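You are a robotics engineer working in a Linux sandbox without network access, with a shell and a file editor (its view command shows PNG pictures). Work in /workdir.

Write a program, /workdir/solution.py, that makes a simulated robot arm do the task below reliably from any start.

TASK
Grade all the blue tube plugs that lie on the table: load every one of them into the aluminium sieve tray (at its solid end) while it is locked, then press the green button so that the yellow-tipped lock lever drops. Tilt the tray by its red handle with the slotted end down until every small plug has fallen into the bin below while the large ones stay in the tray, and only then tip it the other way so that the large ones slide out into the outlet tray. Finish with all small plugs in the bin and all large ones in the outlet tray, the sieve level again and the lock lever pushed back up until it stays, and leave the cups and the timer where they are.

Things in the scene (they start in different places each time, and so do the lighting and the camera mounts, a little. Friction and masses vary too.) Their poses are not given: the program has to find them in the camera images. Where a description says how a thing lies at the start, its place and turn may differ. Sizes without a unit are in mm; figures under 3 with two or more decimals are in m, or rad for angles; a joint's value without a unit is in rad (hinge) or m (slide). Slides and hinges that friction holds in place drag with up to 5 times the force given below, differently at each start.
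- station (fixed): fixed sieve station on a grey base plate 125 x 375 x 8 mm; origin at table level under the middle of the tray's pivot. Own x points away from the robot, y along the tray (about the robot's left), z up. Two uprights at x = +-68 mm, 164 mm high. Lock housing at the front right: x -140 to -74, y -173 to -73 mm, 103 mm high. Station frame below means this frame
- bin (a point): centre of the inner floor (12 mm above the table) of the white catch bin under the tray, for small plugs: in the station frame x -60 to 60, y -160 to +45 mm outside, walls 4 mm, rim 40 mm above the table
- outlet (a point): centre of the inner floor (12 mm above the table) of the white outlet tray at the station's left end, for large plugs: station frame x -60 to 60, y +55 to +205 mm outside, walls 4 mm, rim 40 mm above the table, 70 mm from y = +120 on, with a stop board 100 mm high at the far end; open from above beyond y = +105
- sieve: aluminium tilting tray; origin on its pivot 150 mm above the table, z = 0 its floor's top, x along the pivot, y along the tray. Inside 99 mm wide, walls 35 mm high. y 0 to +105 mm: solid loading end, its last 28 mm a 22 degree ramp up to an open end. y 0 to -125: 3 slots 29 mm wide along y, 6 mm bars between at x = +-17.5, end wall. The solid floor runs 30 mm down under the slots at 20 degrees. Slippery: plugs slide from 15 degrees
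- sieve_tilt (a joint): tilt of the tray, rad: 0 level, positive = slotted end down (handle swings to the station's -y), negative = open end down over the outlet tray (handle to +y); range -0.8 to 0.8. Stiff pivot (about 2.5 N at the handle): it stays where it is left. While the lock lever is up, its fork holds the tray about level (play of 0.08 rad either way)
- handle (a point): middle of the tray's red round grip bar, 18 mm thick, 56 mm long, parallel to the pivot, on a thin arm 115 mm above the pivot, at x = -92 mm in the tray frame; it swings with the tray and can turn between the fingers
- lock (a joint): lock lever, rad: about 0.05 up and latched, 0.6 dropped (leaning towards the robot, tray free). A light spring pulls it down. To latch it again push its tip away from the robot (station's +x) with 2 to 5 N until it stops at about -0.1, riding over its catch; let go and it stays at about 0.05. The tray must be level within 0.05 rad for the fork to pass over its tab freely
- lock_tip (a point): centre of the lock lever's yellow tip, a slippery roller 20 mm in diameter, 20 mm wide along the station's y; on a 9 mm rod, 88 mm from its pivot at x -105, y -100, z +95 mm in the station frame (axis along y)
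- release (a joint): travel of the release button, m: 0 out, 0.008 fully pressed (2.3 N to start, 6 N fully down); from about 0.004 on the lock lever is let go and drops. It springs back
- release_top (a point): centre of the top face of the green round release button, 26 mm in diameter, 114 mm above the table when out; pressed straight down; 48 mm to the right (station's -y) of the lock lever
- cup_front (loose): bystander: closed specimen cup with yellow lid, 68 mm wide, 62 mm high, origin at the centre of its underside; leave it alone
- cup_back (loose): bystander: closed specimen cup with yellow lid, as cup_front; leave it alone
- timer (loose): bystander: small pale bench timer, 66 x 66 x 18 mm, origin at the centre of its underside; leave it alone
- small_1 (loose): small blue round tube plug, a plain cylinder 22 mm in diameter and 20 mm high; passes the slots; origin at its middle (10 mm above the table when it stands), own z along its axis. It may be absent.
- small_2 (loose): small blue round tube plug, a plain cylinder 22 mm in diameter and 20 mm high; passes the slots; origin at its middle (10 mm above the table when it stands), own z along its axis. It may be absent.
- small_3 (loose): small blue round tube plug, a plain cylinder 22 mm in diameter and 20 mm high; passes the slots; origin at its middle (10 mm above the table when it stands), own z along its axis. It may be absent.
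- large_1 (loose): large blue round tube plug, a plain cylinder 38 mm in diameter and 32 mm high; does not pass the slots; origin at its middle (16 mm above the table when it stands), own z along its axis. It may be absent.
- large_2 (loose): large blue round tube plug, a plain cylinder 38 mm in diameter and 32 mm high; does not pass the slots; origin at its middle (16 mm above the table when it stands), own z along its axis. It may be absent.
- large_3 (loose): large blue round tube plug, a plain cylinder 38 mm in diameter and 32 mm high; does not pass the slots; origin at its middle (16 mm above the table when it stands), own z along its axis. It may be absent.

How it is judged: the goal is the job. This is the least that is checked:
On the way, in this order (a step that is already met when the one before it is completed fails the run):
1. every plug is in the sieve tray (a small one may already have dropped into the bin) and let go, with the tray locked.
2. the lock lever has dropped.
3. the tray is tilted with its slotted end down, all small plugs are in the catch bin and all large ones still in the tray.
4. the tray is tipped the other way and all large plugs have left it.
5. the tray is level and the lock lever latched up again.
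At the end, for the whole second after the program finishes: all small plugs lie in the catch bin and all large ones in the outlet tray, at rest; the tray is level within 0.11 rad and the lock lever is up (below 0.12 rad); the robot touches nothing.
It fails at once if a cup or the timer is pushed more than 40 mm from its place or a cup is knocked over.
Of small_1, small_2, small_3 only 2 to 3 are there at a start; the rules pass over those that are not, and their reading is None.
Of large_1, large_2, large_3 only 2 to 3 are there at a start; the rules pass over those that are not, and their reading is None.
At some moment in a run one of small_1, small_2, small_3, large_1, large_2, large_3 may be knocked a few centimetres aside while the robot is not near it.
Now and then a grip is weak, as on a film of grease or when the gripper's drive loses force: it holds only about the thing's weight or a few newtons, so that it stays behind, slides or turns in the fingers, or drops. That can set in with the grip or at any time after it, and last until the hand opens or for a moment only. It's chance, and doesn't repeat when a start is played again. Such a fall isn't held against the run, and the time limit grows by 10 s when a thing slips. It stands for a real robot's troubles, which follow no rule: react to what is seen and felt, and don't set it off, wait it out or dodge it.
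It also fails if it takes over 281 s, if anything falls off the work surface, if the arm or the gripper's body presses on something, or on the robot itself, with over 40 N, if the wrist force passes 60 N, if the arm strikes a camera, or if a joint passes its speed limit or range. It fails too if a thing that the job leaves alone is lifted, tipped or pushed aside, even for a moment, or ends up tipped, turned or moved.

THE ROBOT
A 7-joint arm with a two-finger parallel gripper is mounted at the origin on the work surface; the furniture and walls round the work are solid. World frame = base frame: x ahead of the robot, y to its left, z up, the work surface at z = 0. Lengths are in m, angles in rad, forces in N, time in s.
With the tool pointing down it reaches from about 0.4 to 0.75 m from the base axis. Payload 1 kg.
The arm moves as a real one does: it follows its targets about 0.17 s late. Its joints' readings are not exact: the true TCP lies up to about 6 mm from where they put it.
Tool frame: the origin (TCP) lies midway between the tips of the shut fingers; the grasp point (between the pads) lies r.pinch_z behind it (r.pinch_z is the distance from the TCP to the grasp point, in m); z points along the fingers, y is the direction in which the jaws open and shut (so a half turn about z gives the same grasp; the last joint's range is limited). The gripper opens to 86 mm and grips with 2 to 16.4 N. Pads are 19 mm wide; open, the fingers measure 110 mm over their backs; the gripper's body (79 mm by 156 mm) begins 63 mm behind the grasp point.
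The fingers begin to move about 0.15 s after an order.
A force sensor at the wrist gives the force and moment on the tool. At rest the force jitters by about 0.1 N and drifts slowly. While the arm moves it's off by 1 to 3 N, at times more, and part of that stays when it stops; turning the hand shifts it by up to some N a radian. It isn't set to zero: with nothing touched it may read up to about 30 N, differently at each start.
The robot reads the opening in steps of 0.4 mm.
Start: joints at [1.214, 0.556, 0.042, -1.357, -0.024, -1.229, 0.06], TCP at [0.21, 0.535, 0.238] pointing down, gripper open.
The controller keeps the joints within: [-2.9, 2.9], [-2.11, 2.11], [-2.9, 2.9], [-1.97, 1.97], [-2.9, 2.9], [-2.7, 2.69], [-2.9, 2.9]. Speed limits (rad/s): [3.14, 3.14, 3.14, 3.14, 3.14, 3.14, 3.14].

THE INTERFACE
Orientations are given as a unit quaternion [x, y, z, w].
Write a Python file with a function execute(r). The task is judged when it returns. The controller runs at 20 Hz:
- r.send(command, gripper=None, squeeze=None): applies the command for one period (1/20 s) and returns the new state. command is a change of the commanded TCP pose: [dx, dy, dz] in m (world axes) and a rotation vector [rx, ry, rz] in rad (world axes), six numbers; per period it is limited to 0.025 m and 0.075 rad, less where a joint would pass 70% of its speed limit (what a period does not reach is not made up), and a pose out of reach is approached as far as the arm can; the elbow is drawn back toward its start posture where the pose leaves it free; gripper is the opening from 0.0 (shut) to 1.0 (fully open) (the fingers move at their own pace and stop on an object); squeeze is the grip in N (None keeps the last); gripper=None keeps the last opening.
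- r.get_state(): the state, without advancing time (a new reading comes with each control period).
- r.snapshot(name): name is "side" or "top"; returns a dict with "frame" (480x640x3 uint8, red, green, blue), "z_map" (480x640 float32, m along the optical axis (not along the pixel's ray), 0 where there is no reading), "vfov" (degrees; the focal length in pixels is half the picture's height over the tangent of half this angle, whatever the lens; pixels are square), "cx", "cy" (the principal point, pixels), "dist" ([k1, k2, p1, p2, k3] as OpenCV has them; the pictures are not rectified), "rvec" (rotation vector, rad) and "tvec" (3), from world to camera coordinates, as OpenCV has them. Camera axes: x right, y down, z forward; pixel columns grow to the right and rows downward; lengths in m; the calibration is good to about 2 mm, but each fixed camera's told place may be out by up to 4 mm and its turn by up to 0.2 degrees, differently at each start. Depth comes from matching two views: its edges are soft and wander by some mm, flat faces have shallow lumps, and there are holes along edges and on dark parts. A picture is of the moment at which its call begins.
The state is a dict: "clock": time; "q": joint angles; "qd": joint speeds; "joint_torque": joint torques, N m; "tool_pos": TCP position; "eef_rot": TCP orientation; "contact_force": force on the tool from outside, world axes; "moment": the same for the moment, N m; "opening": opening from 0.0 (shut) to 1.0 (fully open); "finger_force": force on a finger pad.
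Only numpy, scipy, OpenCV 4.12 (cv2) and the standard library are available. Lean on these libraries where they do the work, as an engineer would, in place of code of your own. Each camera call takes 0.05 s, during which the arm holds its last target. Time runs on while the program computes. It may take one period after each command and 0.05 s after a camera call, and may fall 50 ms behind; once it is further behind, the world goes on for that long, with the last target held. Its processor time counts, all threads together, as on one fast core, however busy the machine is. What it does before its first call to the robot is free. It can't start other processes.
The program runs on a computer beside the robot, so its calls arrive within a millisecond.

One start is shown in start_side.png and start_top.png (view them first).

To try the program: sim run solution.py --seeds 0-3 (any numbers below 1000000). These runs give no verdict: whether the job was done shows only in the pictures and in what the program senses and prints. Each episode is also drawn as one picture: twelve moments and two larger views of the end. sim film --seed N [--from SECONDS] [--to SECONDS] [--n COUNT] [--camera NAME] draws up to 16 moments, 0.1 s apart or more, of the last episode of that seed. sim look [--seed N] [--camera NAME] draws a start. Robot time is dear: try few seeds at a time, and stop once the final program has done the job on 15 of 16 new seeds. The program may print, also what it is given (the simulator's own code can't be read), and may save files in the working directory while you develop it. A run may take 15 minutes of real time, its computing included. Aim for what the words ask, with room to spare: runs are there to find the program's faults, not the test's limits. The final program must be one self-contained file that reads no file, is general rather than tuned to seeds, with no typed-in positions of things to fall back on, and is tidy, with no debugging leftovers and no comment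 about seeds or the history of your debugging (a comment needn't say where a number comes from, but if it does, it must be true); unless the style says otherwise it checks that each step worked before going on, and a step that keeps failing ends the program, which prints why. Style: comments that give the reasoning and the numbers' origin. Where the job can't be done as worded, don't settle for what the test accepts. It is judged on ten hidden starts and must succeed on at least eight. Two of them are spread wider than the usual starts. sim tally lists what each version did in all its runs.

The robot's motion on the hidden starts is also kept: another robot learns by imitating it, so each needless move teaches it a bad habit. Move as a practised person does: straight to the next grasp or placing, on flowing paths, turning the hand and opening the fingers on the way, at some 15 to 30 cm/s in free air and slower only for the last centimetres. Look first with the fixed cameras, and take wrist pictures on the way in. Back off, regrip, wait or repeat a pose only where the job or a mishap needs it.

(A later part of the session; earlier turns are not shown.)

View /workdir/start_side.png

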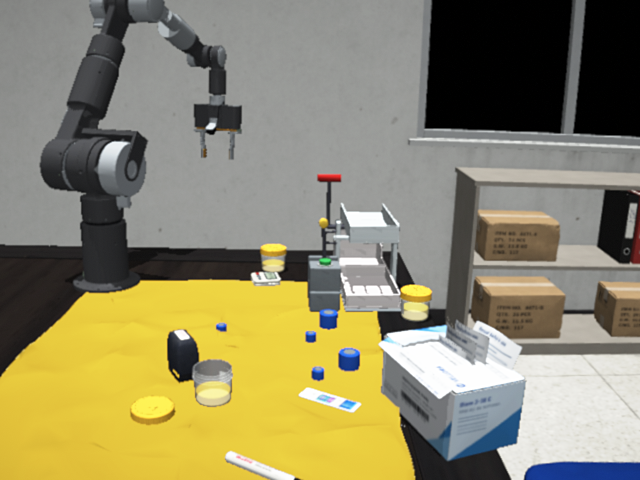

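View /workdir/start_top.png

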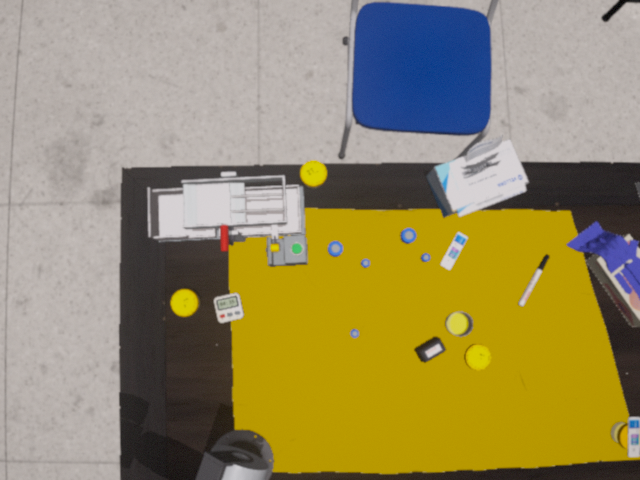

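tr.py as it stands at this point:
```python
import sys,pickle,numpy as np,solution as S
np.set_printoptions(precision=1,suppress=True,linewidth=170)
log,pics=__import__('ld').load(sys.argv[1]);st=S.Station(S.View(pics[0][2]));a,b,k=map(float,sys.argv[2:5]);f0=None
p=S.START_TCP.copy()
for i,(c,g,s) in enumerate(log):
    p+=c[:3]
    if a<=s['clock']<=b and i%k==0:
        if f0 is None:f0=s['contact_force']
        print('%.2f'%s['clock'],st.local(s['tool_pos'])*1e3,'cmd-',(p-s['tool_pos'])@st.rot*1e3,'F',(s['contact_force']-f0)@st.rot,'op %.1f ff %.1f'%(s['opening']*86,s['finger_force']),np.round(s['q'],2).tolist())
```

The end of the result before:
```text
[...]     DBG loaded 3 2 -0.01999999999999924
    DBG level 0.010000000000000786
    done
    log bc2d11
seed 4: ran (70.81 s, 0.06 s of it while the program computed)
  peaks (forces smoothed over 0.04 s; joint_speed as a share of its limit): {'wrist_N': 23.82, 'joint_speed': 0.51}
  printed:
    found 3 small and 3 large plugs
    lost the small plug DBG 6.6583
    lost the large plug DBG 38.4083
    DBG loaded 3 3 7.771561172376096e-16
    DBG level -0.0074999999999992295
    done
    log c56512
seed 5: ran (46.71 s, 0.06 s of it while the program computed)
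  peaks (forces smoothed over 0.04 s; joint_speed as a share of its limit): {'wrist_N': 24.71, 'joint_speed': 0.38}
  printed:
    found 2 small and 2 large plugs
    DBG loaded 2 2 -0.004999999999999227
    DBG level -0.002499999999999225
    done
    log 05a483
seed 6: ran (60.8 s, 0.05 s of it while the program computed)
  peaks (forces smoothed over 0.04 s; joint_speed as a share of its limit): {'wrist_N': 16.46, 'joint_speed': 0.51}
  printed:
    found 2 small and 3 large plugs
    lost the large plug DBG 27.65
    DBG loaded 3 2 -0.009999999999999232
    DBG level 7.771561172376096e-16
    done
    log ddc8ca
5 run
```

View /workdir/pics/ends.png

```bash
cd /workdir; grep -vE "ring|blob" last.txt | sed -n '1,150p' | cut -c1-110; python3 tr.py c56512 4.6 7 2| cut -c1-100;python3 tr.py c56512 35.5 38.6 2| cut -c1-100; python3 tr.py ddc8ca 24.5 27.8 2| cut -c1-100
```

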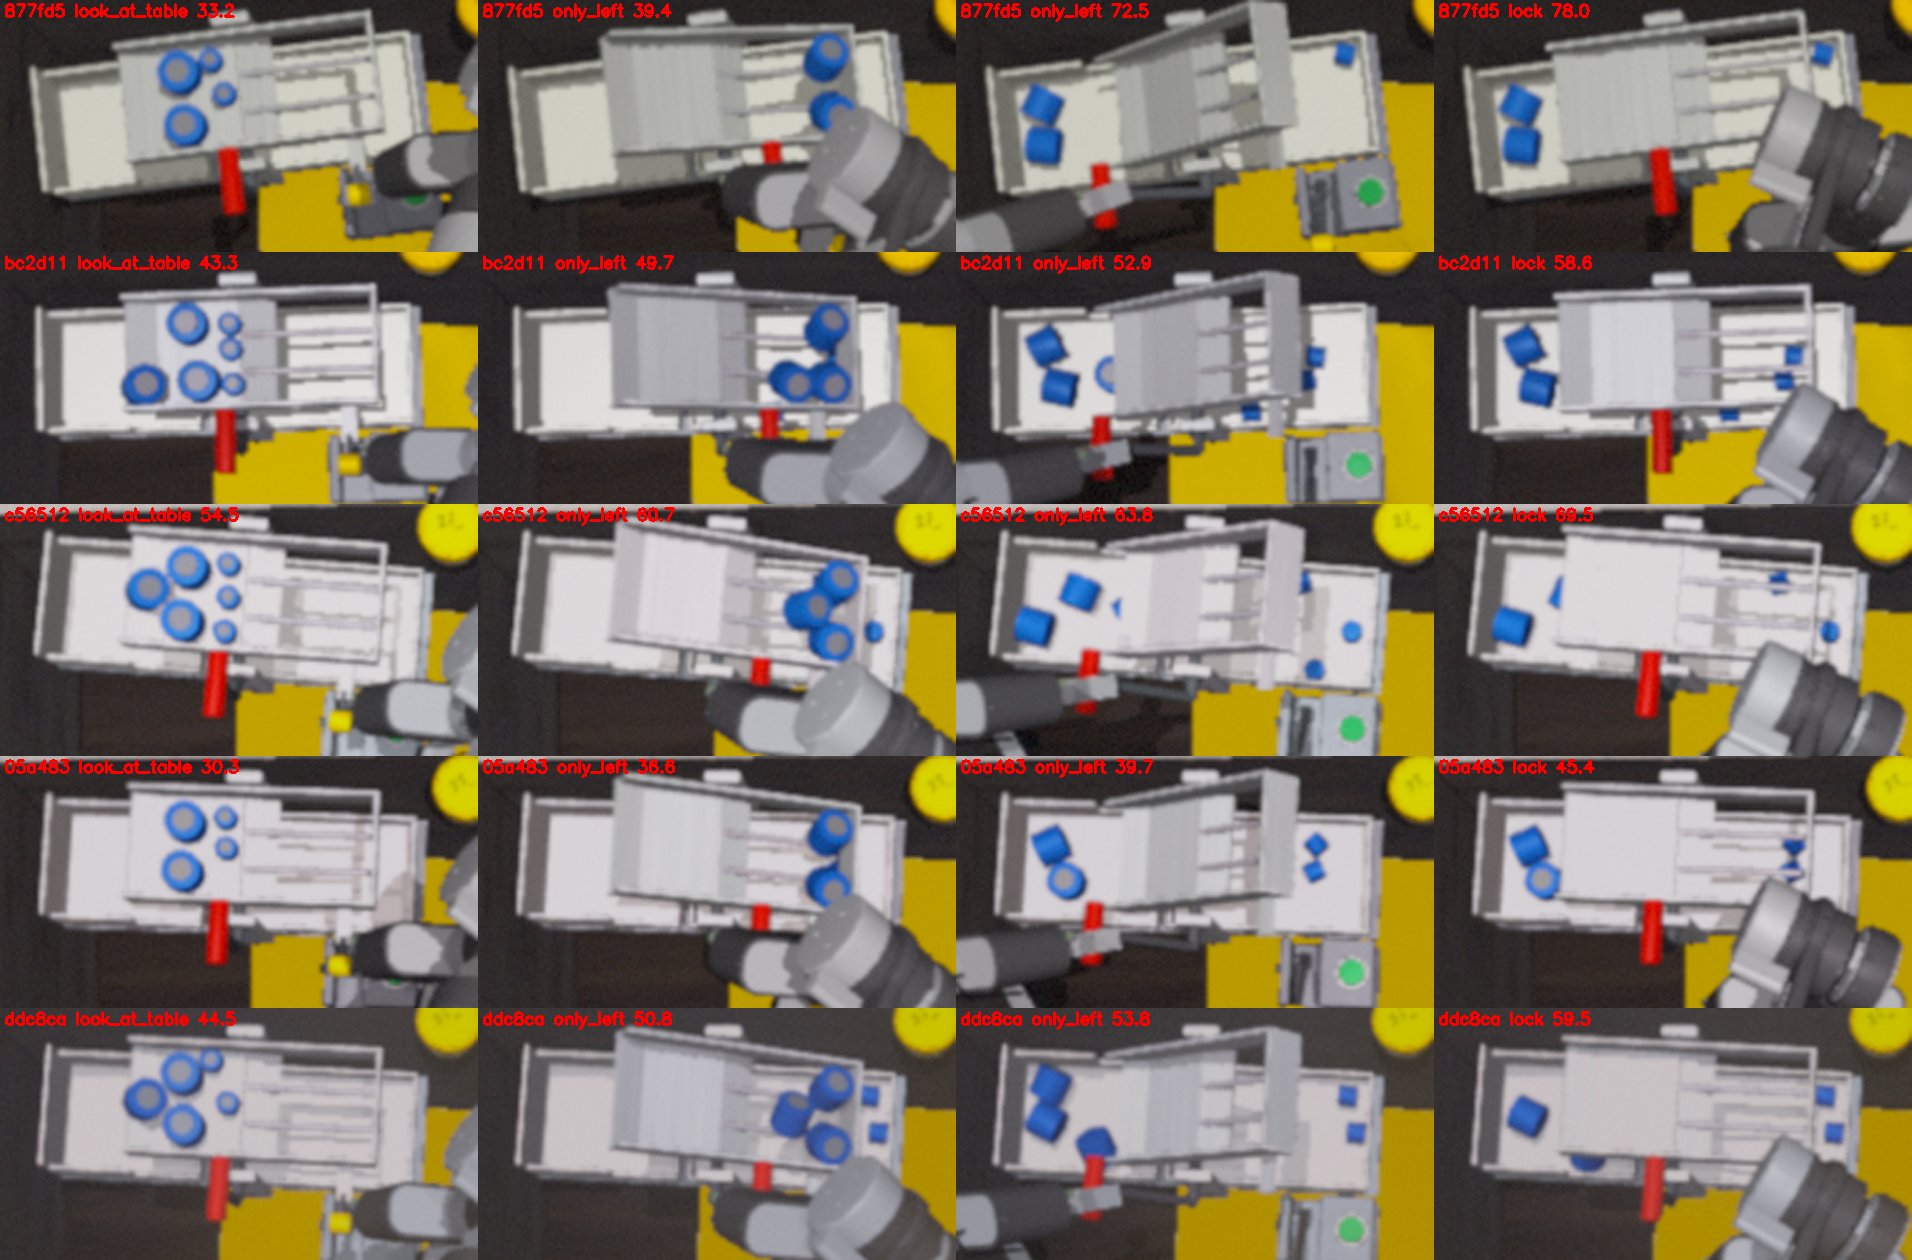

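```text
seed 1: ran (79.36 s, 0.06 s of it while the program computed)
  peaks (forces smoothed over 0.04 s; joint_speed as a share of its limit): {'wrist_N': 12.35, 'joint_speed': 
  printed:
    found 2 small and 2 large plugs
    DBG err table -1.8 [-1.8  0.   0. ]
    DBG err table 1.0 [-0.4  0.   0. ]
    DBG grip 5.4 small False 21.7 [-108. -422.    8.] [0.11 0.   0.  ] 0.07
    DBG err tray -5.2 [-5.2  0.   0. ]
    DBG hang True [-0.8  0.  -3.8] True
    DBG err table -1.2 [-1.2  0.   0. ]
    DBG grip 12.5 small False 21.7 [-146. -457.    8.] [ 0.11 -0.02  0.15] 0.07
    DBG set miss [-2.8  8.5  4.7] [ 34.7  21.2 160. ]
    DBG err tray -5.0 [-5.1  8.7  0. ]
    DBG hang True [-1.9  0.  -7.2] True
    DBG err table -0.2 [-0.8  8.7  0. ]
    DBG grip 19.9 large False 37.9 [-228. -480.   17.] [0.11 0.   0.  ] 0.07
    DBG set miss [-4.1  8.1  4.8] [  1.2  11.6 160. ]
    DBG err tray -5.2 [-5.2  8.6  0. ]
    DBG hang True [ -1.4   0.  -16.8] True
    DBG err table 0.2 [-0.2  8.6  0. ]
    DBG grip 27.6 large False 37.9 [-279. -438.   17.] [0.11 0.   0.  ] 0.07
    DBG err tray -5.5 [-5.2  8.6  0. ]
    DBG hang False [ -0.  -0. -17.] True
    DBG loaded 2 2 0.0025000000000007794
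    DBG press 34.2083 [ 0.0003  0.0056 -0.0045]
    DBG handle 36.7583 -0.004302129922116643
    DBG swing 39.06 0.5 0.477 0.004
    DBG counts 2 0 0.489
    DBG swing 40.91 0.0 0.023 -0.075
    a plug has bounced out onto the table
    DBG err table -1.8 [-0.8  8.6  0. ]
    DBG grip 45.8 small True 24.5 [  26. -242.    7.] [0.11 0.   0.  ] 0.16
    DBG err tray -5.2 [-5.2  8.6  0. ]
    DBG hang False [-0. -0. -7.] True
    DBG handle 51.9083 -0.015806419310321052
    DBG swing 54.11 0.5 0.476 -0.008
    DBG counts 2 0 0.491
    DBG swing 55.96 0.0 0.024 -0.088
    a plug has bounced out onto the table
    DBG err table 11.0 [-0.2  8.6  0. ]
    DBG grip 60.9 small True 24.9 [  36. -228.    7.] [-0.15  0.    0.  ] 0.16
    DBG err tray -5.2 [-5.2  8.6  0. ]
    DBG hang False [-0. -0. -7.] True
    DBG handle 66.9083 -0.021702258082791383
    DBG swing 69.11 0.5 0.476 -0.009
    DBG counts 2 0 0.492
    DBG swing 72.11 -0.72 -0.712 -0.035
    DBG counts 0 0 -0.742
    DBG swing 74.01 0.0 -0.022 0.035
    DBG level -0.01749999999999924
    DBG latch 77.0583 [-0.1144 -0.0966  0.1728] -0.13499999999999995
    DBG lever 0.0400000000000002
    done
    log 877fd5
seed 3: ran (59.91 s, 0.06 s of it while the program computed)
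  peaks (forces smoothed over 0.04 s; joint_speed as a share of its limit): {'wrist_N': 26.79, 'joint_speed': 
  printed:
    found 3 small and 3 large plugs
    DBG err table 1.0 [1. 0. 0.]
    DBG err table 0.8 [0.9 0.  0. ]
    DBG grip 5.6 small False 21.7 [  -9. -416.    8.] [-0.28  0.    0.  ] 0.07
    DBG err tray 7.8 [7.8 0.  0. ]
    DBG hang False [-0. -0. -8.] True
    DBG err table None [0.9 0.  0. ]
    DBG grip 12.3 small False 21.7 [ -54. -380.    8.] [-0.28  0.04  0.14] 0.07
    DBG set miss [-1.6 -0.   4.8] [ 21.9  12.1 160. ]
    DBG err tray 7.5 [ 7.6 -0.1  0. ]
    DBG hang True [-8.   0.  -9.1] True
    DBG err table 2.5 [ 1.  -0.1  0. ]
    DBG grip 18.8 small False 21.7 [ -81. -334.    8.] [-0.02  0.01  0.45] 0.07
    DBG err tray None [ 7.6 -0.1  0. ]
    DBG hang True [-8.1  0.  -8.8] True
    DBG err table 2.0 [ 1.5 -0.1  0. ]
    DBG grip 25.5 large False 37.9 [-114. -443.   17.] [-0.02  0.    0.  ] 0.07
    DBG set miss [ 4.7 -1.2  4.9] [-33.9  11.3 160. ]
    DBG err tray 10.0 [ 7.8 -0.6  0. ]
    DBG hang True [ -9.5   0.  -18.2] True
    DBG err table 0.2 [ 1.  -0.6  0. ]
    DBG grip 32.3 large False 37.9 [ -44. -263.   17.] [-0.28  0.    0.  ] 0.07
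    DBG set miss [ 4.4 -1.3 10.5] [ 21.2  50.3 166. ]
    DBG err tray 0.8 [ 7.6 -1.1  0. ]
    DBG hang True [ -5.8   0.  -16.7] True
    DBG err table 1.2 [ 1.1 -1.1  0. ]
    DBG grip 38.6 large False 37.9 [-129. -231.   17.] [1.03 0.   0.  ] 0.13
    DBG err tray 1.5 [ 7.5 -1.1  0. ]
    DBG hang False [ -0.  -0. -17.] False
    DBG touched [-0.02045542  0.04254076  0.18087735]
    DBG loaded 3 2 -0.01999999999999924
    DBG press 44.3083 [ 0.0003  0.0055 -0.0047]
    DBG handle 46.8583 0.019663639792265198
    DBG swing 49.36 0.5 0.475 0.075
    DBG counts 3 0 0.49
    DBG swing 52.56 -0.72 -0.697 -0.063
    DBG counts 0 0 -0.712
    DBG swing 54.51 0.0 -0.021 0.089
    DBG level 0.010000000000000786
    DBG latch 57.6083 [-0.113  -0.0966  0.1729] -0.07999999999999992
    DBG lever 0.020000000000000184
    done
    log bc2d11
seed 4: ran (70.81 s, 0.06 s of it while the program computed)
  peaks (forces smoothed over 0.04 s; joint_speed as a share of its limit): {'wrist_N': 23.82, 'joint_speed': 
  printed:
    found 3 small and 3 large plugs
    DBG err table -4.8 [-4.8  0.   0. ]
    DBG err table 2.3 [-1.3  0.   0. ]
    DBG grip 5.3 small False 21.7 [   0. -308.    8.] [-0.1  0.   0. ] 0.07
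    lost the small plug DBG 6.6583
    DBG err table -2.8 [-2.8  0.   0. ]
    DBG grip 9.6 small False 21.7 [  -1. -300.    8.] [-0.1  0.   0. ] 0.07
    DBG err tray -1.8 [-1.8  0.   0. ]
    DBG hang True [-1.3  0.  -8.5] True
    DBG err table None [-2.8  0.   0. ]
    DBG grip 16.4 small False 21.7 [-132. -486.    8.] [-0.1   0.02  0.15] 0.07
    DBG set miss [-2.   3.   4.7] [ 30.8  15.  160. ]
    DBG err tray -1.2 [-1.5  2.8  0. ]
    DBG hang True [-3.5  0.  -9.6] True
    DBG err table 4.5 [-0.2  2.8  0. ]
    DBG grip 23.2 small False 21.7 [-116. -285.    8.] [-0.1   0.05  0.45] 0.07
    DBG set miss [-1.4  3.2  4.7] [  0.4  12.3 160. ]
    DBG err tray 4.0 [-1.2  2.9  0. ]
    DBG hang True [ 0.4  0.  -7.4] True
    DBG err table -2.3 [-2.3  2.9  0. ]
    DBG grip 29.6 large False 37.9 [ -60. -387.   17.] [-0.1  0.   0. ] 0.07
    DBG set miss [-1.9  2.8  4.9] [-31.6  12.4 160. ]
    DBG err tray -4.0 [-1.5  2.8  0. ]
    DBG hang True [ -2.5   0.  -18. ] True
    DBG err table -3.8 [-2.5  2.8  0. ]
    DBG grip 36.6 large False 37.9 [-215. -422.   17.] [-0.1  0.   0. ] 0.07
    DBG set miss [-2.2  1.8 10.5] [ 23.9  49.7 166. ]
    lost the large plug DBG 38.4083
    DBG err table -3.8 [-2.8  2.7  0. ]
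    DBG grip 41.9 large False 37.9 [-218. -415.   17.] [-0.1  0.   0. ] 0.07
    DBG err tray -6.8 [-1.8  2.7  0. ]
    DBG hang True [ -3.    0.  -16.7] True
    DBG err table -5.8 [-3.2  2.7  0. ]
    DBG grip 48.9 large False 37.9 [-186. -304.   17.] [-0.1  0.   0. ] 0.07
    DBG set miss [-2.2  3.9 10.7] [-24.2  52.3 166. ]
    DBG err tray -6.5 [-2.9  2.8  0. ]
    DBG hang True [ -3.3   0.  -16.6] True
    DBG loaded 3 3 7.771561172376096e-16
    DBG press 55.4583 [ 0.0001  0.0053 -0.0046]
    DBG handle 58.0083 0.010472974621724704
    DBG swing 60.36 0.5 0.476 0.07
    DBG counts 3 0 0.489
    DBG swing 63.41 -0.72 -0.707 -0.061
    DBG counts 0 0 -0.741
    DBG swing 65.41 0.0 -0.021 0.087
    DBG level -0.0074999999999992295
    DBG latch 68.5083 [-0.1131 -0.0968  0.1728] -0.1099999999999999
4.66 [   3.7 -307.9   25.7] cmd- [ -2.4   0.2 -14.1] F [0. 0. 0.] op 50.2 ff 0.0 [-0.4, 1.0, -0.09, 
4.76 [   2.8 -307.8   17.7] cmd- [-1.4  0.  -9.2] F [-0.9 -0.7  0.6] op 50.2 ff 0.0 [-0.4, 1.01, -0.
4.86 [   1.8 -307.4   12.1] cmd- [-0.5 -0.4 -4.1] F [-1.1  0.2  0.7] op 50.2 ff 0.0 [-0.4, 1.01, -0.
4.96 [   1.8 -307.6   10.1] cmd- [-0.4 -0.2 -2.1] F [-1.5  0.   0.2] op 50.2 ff 0.0 [-0.41, 1.02, -0
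5.06 [   1.7 -307.8    9.2] cmd- [-0.4 -0.  -1.2] F [-1.3  0.2  0. ] op 46.2 ff 0.0 [-0.41, 1.02, -0
5.16 [   1.1 -307.5    7.9] cmd- [ 0.2 -0.2  0.1] F [-1.4  0.  -0.1] op 30.3 ff 0.0 [-0.41, 1.02, -0
5.26 [   1.  -307.6    7.5] cmd- [ 0.3 -0.2  0.5] F [-1.5  0.1  2.4] op 21.7 ff 14.0 [-0.41, 1.02, -
5.41 [   1.1 -307.6    7.4] cmd- [ 0.2 -0.2  1.9] F [-2.2  0.3  1.6] op 21.7 ff 14.0 [-0.42, 1.01, -
5.51 [  -1.  -306.5    4.4] cmd- [ 2.3 -1.3 11.9] F [-1.8  0.2 -0.7] op 22.0 ff 1.4 [-0.42, 1.02, -0
5.61 [  -0.5 -306.7    9.8] cmd- [ 1.9 -1.1 20.6] F [-0.7 -0.  -0.5] op 22.0 ff 1.3 [-0.42, 1.01, -0
5.71 [  -1.1 -306.7   21.8] cmd- [ 2.4 -0.8 26.1] F [-0.9 -0.3  0.7] op 17.3 ff 0.0 [-0.42, 0.99, -0
5.81 [  -1.9 -306.5   37.3] cmd- [ 3.6  2.9 28.7] F [-1.3 -0.2  0.6] op 2.2 ff 0.0 [-0.42, 0.97, -0.
5.91 [  -0.3 -305.6   56.1] cmd- [ 3.2 13.8 28.9] F [-1.7 -0.6 -0.2] op 0.4 ff 0.0 [-0.42, 0.94, -0.
6.01 [  -0.4 -301.4   75.2] cmd- [ 4.9 27.7 29.4] F [-1.5 -2.4 -0.1] op 0.4 ff 0.0 [-0.42, 0.91, -0.
6.11 [   2.5 -285.8   94.8] cmd- [ 3.8 31.6 29.6] F [-1.7 -0.6 -0.4] op 0.4 ff 0.0 [-0.4, 0.88, -0.0
6.21 [   6.1 -264.4  114.7] cmd- [ 2.  29.7 29.4] F [-0.6  1.2  0.1] op 0.4 ff 0.0 [-0.37, 0.85, -0.
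6.31 [   6.8 -245.7  134. ] cmd- [ 3.1 30.5 29.8] F [-2.  -1.1 -0.5] op 0.4 ff 0.0 [-0.34, 0.82, -0.
6.41 [   8.6 -226.5  153.8] cmd- [ 3.1 30.8 29.7] F [ 0.1 -0.1 -0.3] op 0.4 ff 0.0 [-0.31, 0.8, -0.0
6.51 [  10.5 -206.5  173.7] cmd- [ 3.  30.4 29.4] F [-1.4  0.5 -0.9] op 0.4 ff 0.0 [-0.28, 0.77, -0.
6.61 [  12.2 -187.3  193.3] cmd- [ 3.2 32.  25.5] F [-1.4 -0.3 -0.1] op 0.4 ff 0.0 [-0.25, 0.75, -0.
6.71 [  14.4 -167.4  210.9] cmd- [ 2.9 35.5 15.7] F [-1.4 -0.5  0.4] op 0.4 ff 0.0 [-0.23, 0.73, 0.0
6.86 [  16.9 -134.   225.9] cmd- [-1.3 26.1  2.1] F [-1.7  1.   0.5] op 4.3 ff 0.0 [-0.18, 0.71, 0.0
6.96 [  17.5 -117.8  229.2] cmd- [-8.9 28.2 -1.2] F [ 0.3 -0.7  0.7] op 20.2 ff 0.0 [-0.15, 0.7, 0.0
35.56 [-205.2 -414.3   80.9] cmd- [ -7.1 -10.4 -28.4] F [0. 0. 0.] op 66.1 ff 0.0 [-0.74, 0.68, -0.0
35.66 [-208.5 -422.2   66.3] cmd- [ -3.9  -2.8 -24.4] F [0.1 1.1 0.5] op 66.1 ff 0.0 [-0.76, 0.71, -
35.76 [-208.3 -424.7   52.8] cmd- [ -4.1  -0.3 -18.9] F [0.9 1.5 0.2] op 66.1 ff 0.0 [-0.77, 0.73, -
35.86 [-209.9 -424.8   41.7] cmd- [ -2.5  -0.2 -15.2] F [ 0.4  0.4 -0.3] op 66.1 ff 0.0 [-0.77, 0.75
35.96 [-210.7 -424.6   32.7] cmd- [ -1.7  -0.4 -12.2] F [ 0.5  0.  -0.1] op 66.1 ff 0.0 [-0.77, 0.77
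36.06 [-211.3 -424.4   25.4] cmd- [-1.1 -0.6 -7.9] F [ 0.4  1.  -0.3] op 66.1 ff 0.0 [-0.77, 0.78, -
36.16 [-211.9 -424.4   20.7] cmd- [-0.4 -0.6 -3.7] F [ 0.3  0.8 -0.5] op 66.1 ff 0.0 [-0.77, 0.79, -
36.26 [-212.  -424.6   18.7] cmd- [-0.3 -0.4 -1.7] F [ 0.4  1.1 -0.1] op 66.1 ff 0.0 [-0.77, 0.79, -
36.36 [-212.  -424.7   18.1] cmd- [-0.4 -0.3 -1.1] F [0.3 1.  0.1] op 62.1 ff 0.0 [-0.77, 0.79, -0.0
36.46 [-212.  -424.8   17.9] cmd- [-0.4 -0.2 -0.9] F [ 0.3  1.  -0.2] op 46.2 ff 0.0 [-0.77, 0.79, -
36.56 [-212.  -424.8   17.8] cmd- [-0.4 -0.2 -0.8] F [0.2 1.  0.3] op 37.9 ff 14.0 [-0.77, 0.79, -0.
36.71 [-212.  -424.8   17.8] cmd- [-0.4 -0.2  0.5] F [0.3 0.9 0.3] op 37.9 ff 5.9 [-0.77, 0.79, -0.0
36.81 [-212.1 -424.7   17.6] cmd- [-0.3 -0.3  7.6] F [ 0.3  0.9 -0.1] op 38.3 ff 0.8 [-0.77, 0.79, -
36.91 [-214.3 -422.6   18.4] cmd- [ 1.9 -2.4 20.9] F [ 0.6  1.1 -1.3] op 38.3 ff 0.7 [-0.77, 0.79, -
37.01 [-215.9 -421.3   28.2] cmd- [ 4.5 -2.2 28.2] F [ 0.7  0.6 -1.5] op 37.9 ff 0.7 [-0.77, 0.77, -
37.11 [-214.7 -421.9   44.9] cmd- [ 8.2  6.6 27.7] F [ 0.4  0.  -1.5] op 13.0 ff 0.0 [-0.77, 0.75, -
37.21 [-211.7 -418.8   61.9] cmd- [15.4 20.4 25.2] F [-0.2  0.7 -0.5] op 1.4 ff 0.0 [-0.76, 0.72, -0
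37.31 [-204.1 -406.6   77.2] cmd- [20.4 28.9 23.7] F [-1.3 -0.4 -0.8] op 0.4 ff 0.0 [-0.73, 0.69, -0
37.41 [-191.8 -388.1   91.9] cmd- [20.7 31.4 22.8] F [0.3 2.  0.7] op 0.4 ff 0.0 [-0.69, 0.66, -0.02
37.51 [-179.6 -367.8  105.8] cmd- [21.3 32.2 22.6] F [ 0.4 -0.2  0.5] op 0.4 ff 0.0 [-0.65, 0.64, -0
37.61 [-167.  -346.9  119.6] cmd- [21.3 32.3 22.5] F [-0.9  0.9 -0.7] op 0.4 ff 0.0 [-0.6, 0.62, -0.
37.71 [-154.5 -325.9  133.3] cmd- [21.6 32.3 22.6] F [ 1.1  0.9 -0.7] op 0.4 ff 0.0 [-0.55, 0.6, -0.
37.81 [-142.5 -305.5  147.1] cmd- [22.3 33.  22.5] F [ 0.8  1.1 -0.1] op 0.4 ff 0.0 [-0.51, 0.58, -0
37.91 [-131.  -286.3  161.1] cmd- [23.5 34.8 22.3] F [-0.8 -0.  -0.8] op 0.4 ff 0.0 [-0.47, 0.57, -0
38.01 [-118.5 -265.8  174.8] cmd- [23.6 35.4 22.3] F [ 0.   0.9 -0.9] op 0.4 ff 0.0 [-0.43, 0.56, -0
38.11 [-105.5 -244.5  188.4] cmd- [23.4 35.1 22.2] F [-0.2  0.1  0.7] op 0.4 ff 0.0 [-0.39, 0.55, -0
38.21 [ -92.8 -223.9  201.9] cmd- [23.7 35.9 19.7] F [-0.7  0.4  0.3] op 0.4 ff 0.0 [-0.35, 0.55, -0
38.31 [ -79.6 -202.8  214. ] cmd- [24.  37.1 13. ] F [ 0.2  0.8 -0.2] op 0.4 ff 0.0 [-0.31, 0.55, 0.
38.41 [ -66.2 -181.3  225.4] cmd- [24.4 38.5  2.6] F [0.2 1.1 0.5] op 0.4 ff 0.0 [-0.28, 0.55, 0.02,
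38.51 [ -51.7 -159.1  231.2] cmd- [24.4 39.1 -3.2] F [-1.3  2.2  0. ] op 0.4 ff 0.0 [-0.24, 0.56, 0.
24.55 [-159.7 -476.9   90.1] cmd- [ -7.9 -25.5 -24.8] F [0. 0. 0.] op 66.1 ff 0.0 [-0.83, 0.84, 0.05
24.65 [-167.1 -494.5   77.9] cmd- [ -2.  -12.8 -25.4] F [-1.2 -0.1 -0.4] op 66.1 ff 0.0 [-0.86, 0.87
24.75 [-171.1 -503.9   62.6] cmd- [  1.9  -3.7 -20.7] F [-1.6 -1.3 -1. ] op 66.1 ff 0.0 [-0.88, 0.9,
24.85 [-169.6 -504.7   49.4] cmd- [  0.4  -2.8 -15.5] F [-0.6 -0.2 -1.6] op 66.1 ff 0.0 [-0.88, 0.92
24.95 [-168.  -505.7   40.1] cmd- [ -1.1  -1.9 -13.6] F [ 0.3 -0.2 -1.1] op 66.1 ff 0.0 [-0.88, 0.94
25.05 [-167.6 -507.7   32.9] cmd- [ -1.5   0.1 -12.5] F [-0.3 -0.1 -0.9] op 66.1 ff 0.0 [-0.88, 0.95
25.15 [-167.  -508.7   26.6] cmd- [-2.1  1.1 -9.1] F [-0.1  0.  -0.8] op 66.1 ff 0.0 [-0.88, 0.96, 0
25.25 [-167.6 -508.2   21.7] cmd- [-1.6  0.6 -4.7] F [-0.4 -0.3 -0.9] op 66.1 ff 0.0 [-0.88, 0.96, 0
25.35 [-168.4 -507.8   19.1] cmd- [-0.8  0.2 -2.1] F [-0.3 -0.2 -0.9] op 66.1 ff 0.0 [-0.88, 0.97, 0
25.45 [-168.6 -507.9   18.5] cmd- [-0.6  0.3 -1.5] F [-0.2 -0.  -0.7] op 62.1 ff 0.0 [-0.88, 0.97, 0
25.55 [-168.8 -507.7   18.2] cmd- [-0.4  0.1 -1.2] F [-0.  -0.2 -1. ] op 46.2 ff 0.0 [-0.88, 0.97, 0
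25.65 [-168.9 -507.6   18.1] cmd- [-0.3  0.  -1.1] F [-0.  -0.  -0.6] op 37.9 ff 14.0 [-0.88, 0.97, 
25.80 [-168.9 -507.6   18. ] cmd- [-0.3  0.1  0.2] F [ 0.   0.1 -0.3] op 37.9 ff 7.8 [-0.88, 0.97, 0
25.90 [-169.1 -507.5   17.8] cmd- [-0.1 -0.1  7.4] F [-0.1 -0.1 -0.8] op 38.3 ff 2.1 [-0.88, 0.97, 0
26.00 [-170.6 -505.7   18. ] cmd- [ 1.5 -1.9 21.3] F [ 0.  -1.  -1.7] op 38.3 ff 2.0 [-0.88, 0.97, 0
26.10 [-172.5 -503.5   26.3] cmd- [ 3.9 -2.3 30. ] F [-0.8 -1.  -2.3] op 37.9 ff 2.0 [-0.88, 0.95, 0
26.20 [-172.  -504.5   44. ] cmd- [ 6.7  8.3 27.3] F [ 0.3 -0.1 -0.7] op 14.4 ff 0.0 [-0.88, 0.93, 0
26.30 [-170.9 -503.7   62.6] cmd- [12.2 27.  21. ] F [-2.  -1.  -1.5] op 1.8 ff 0.0 [-0.88, 0.9, 0.0
26.40 [-161.1 -489.6   78.6] cmd- [10.5 37.1 15.9] F [-1.  -0.4 -2.1] op 0.4 ff 0.0 [-0.86, 0.87, 0.
26.50 [-150.3 -464.7   89.8] cmd- [ 8.  36.6 15.7] F [-0.3  0.2 -1.7] op 0.4 ff 0.0 [-0.82, 0.84, 0.
26.60 [-142.8 -442.   101.5] cmd- [ 8.7 38.3 14.8] F [-0.4 -1.1 -0.7] op 0.4 ff 0.0 [-0.78, 0.8, 0.0
26.70 [-134.6 -417.8  112.7] cmd- [ 8.8 38.6 14.5] F [-0.5  0.1 -0.5] op 0.4 ff 0.0 [-0.74, 0.77, 0.
26.80 [-125.9 -392.8  123.8] cmd- [ 8.4 38.  14.3] F [-0.  -0.3 -0.5] op 0.4 ff 0.0 [-0.7, 0.74, 0.0
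26.90 [-117.9 -368.4  134.9] cmd- [ 8.6 38.1 14.1] F [-0.  -0.7 -1.5] op 0.4 ff 0.0 [-0.66, 0.71, 0.
27.00 [-109.7 -343.8  145.9] cmd- [ 8.7 38.  14. ] F [-0.1 -0.  -2. ] op 0.4 ff 0.0 [-0.61, 0.69, 0.
27.10 [-101.5 -319.2  156.9] cmd- [ 8.8 37.8 13.9] F [-0.6  1.  -1.3] op 0.4 ff 0.0 [-0.57, 0.66, 0.
27.20 [ -93.4 -294.6  167.9] cmd- [ 8.9 37.7 13.7] F [-0.8 -1.4 -1.5] op 0.4 ff 0.0 [-0.52, 0.64, 0.
27.30 [ -85.3 -270.1  178.9] cmd- [ 9.1 37.6 13.7] F [-0.2 -0.6  0. ] op 0.4 ff 0.0 [-0.48, 0.62, 0.
27.40 [ -78.5 -245.7  189.4] cmd- [10.5 37.7 14.1] F [-0.6 -0.3 -1.6] op 0.4 ff 0.0 [-0.44, 0.6, 0.0
27.50 [ -73.6 -221.2  198.5] cmd- [14.  37.6 15.7] F [-1.1 -0.1 -2.1] op 0.4 ff 0.0 [-0.39, 0.59, 0.
27.60 [ -66.2 -198.2  209.4] cmd- [14.9 39.2 13.5] F [ 0.4 -0.3 -1.3] op 0.4 ff 0.0 [-0.35, 0.57, 0.
27.70 [ -57.5 -173.3  219.1] cmd- [15.1 39.3  8.1] F [-0.6  0.5 -1.7] op 0.4 ff 0.0 [-0.31, 0.57, 0.
```

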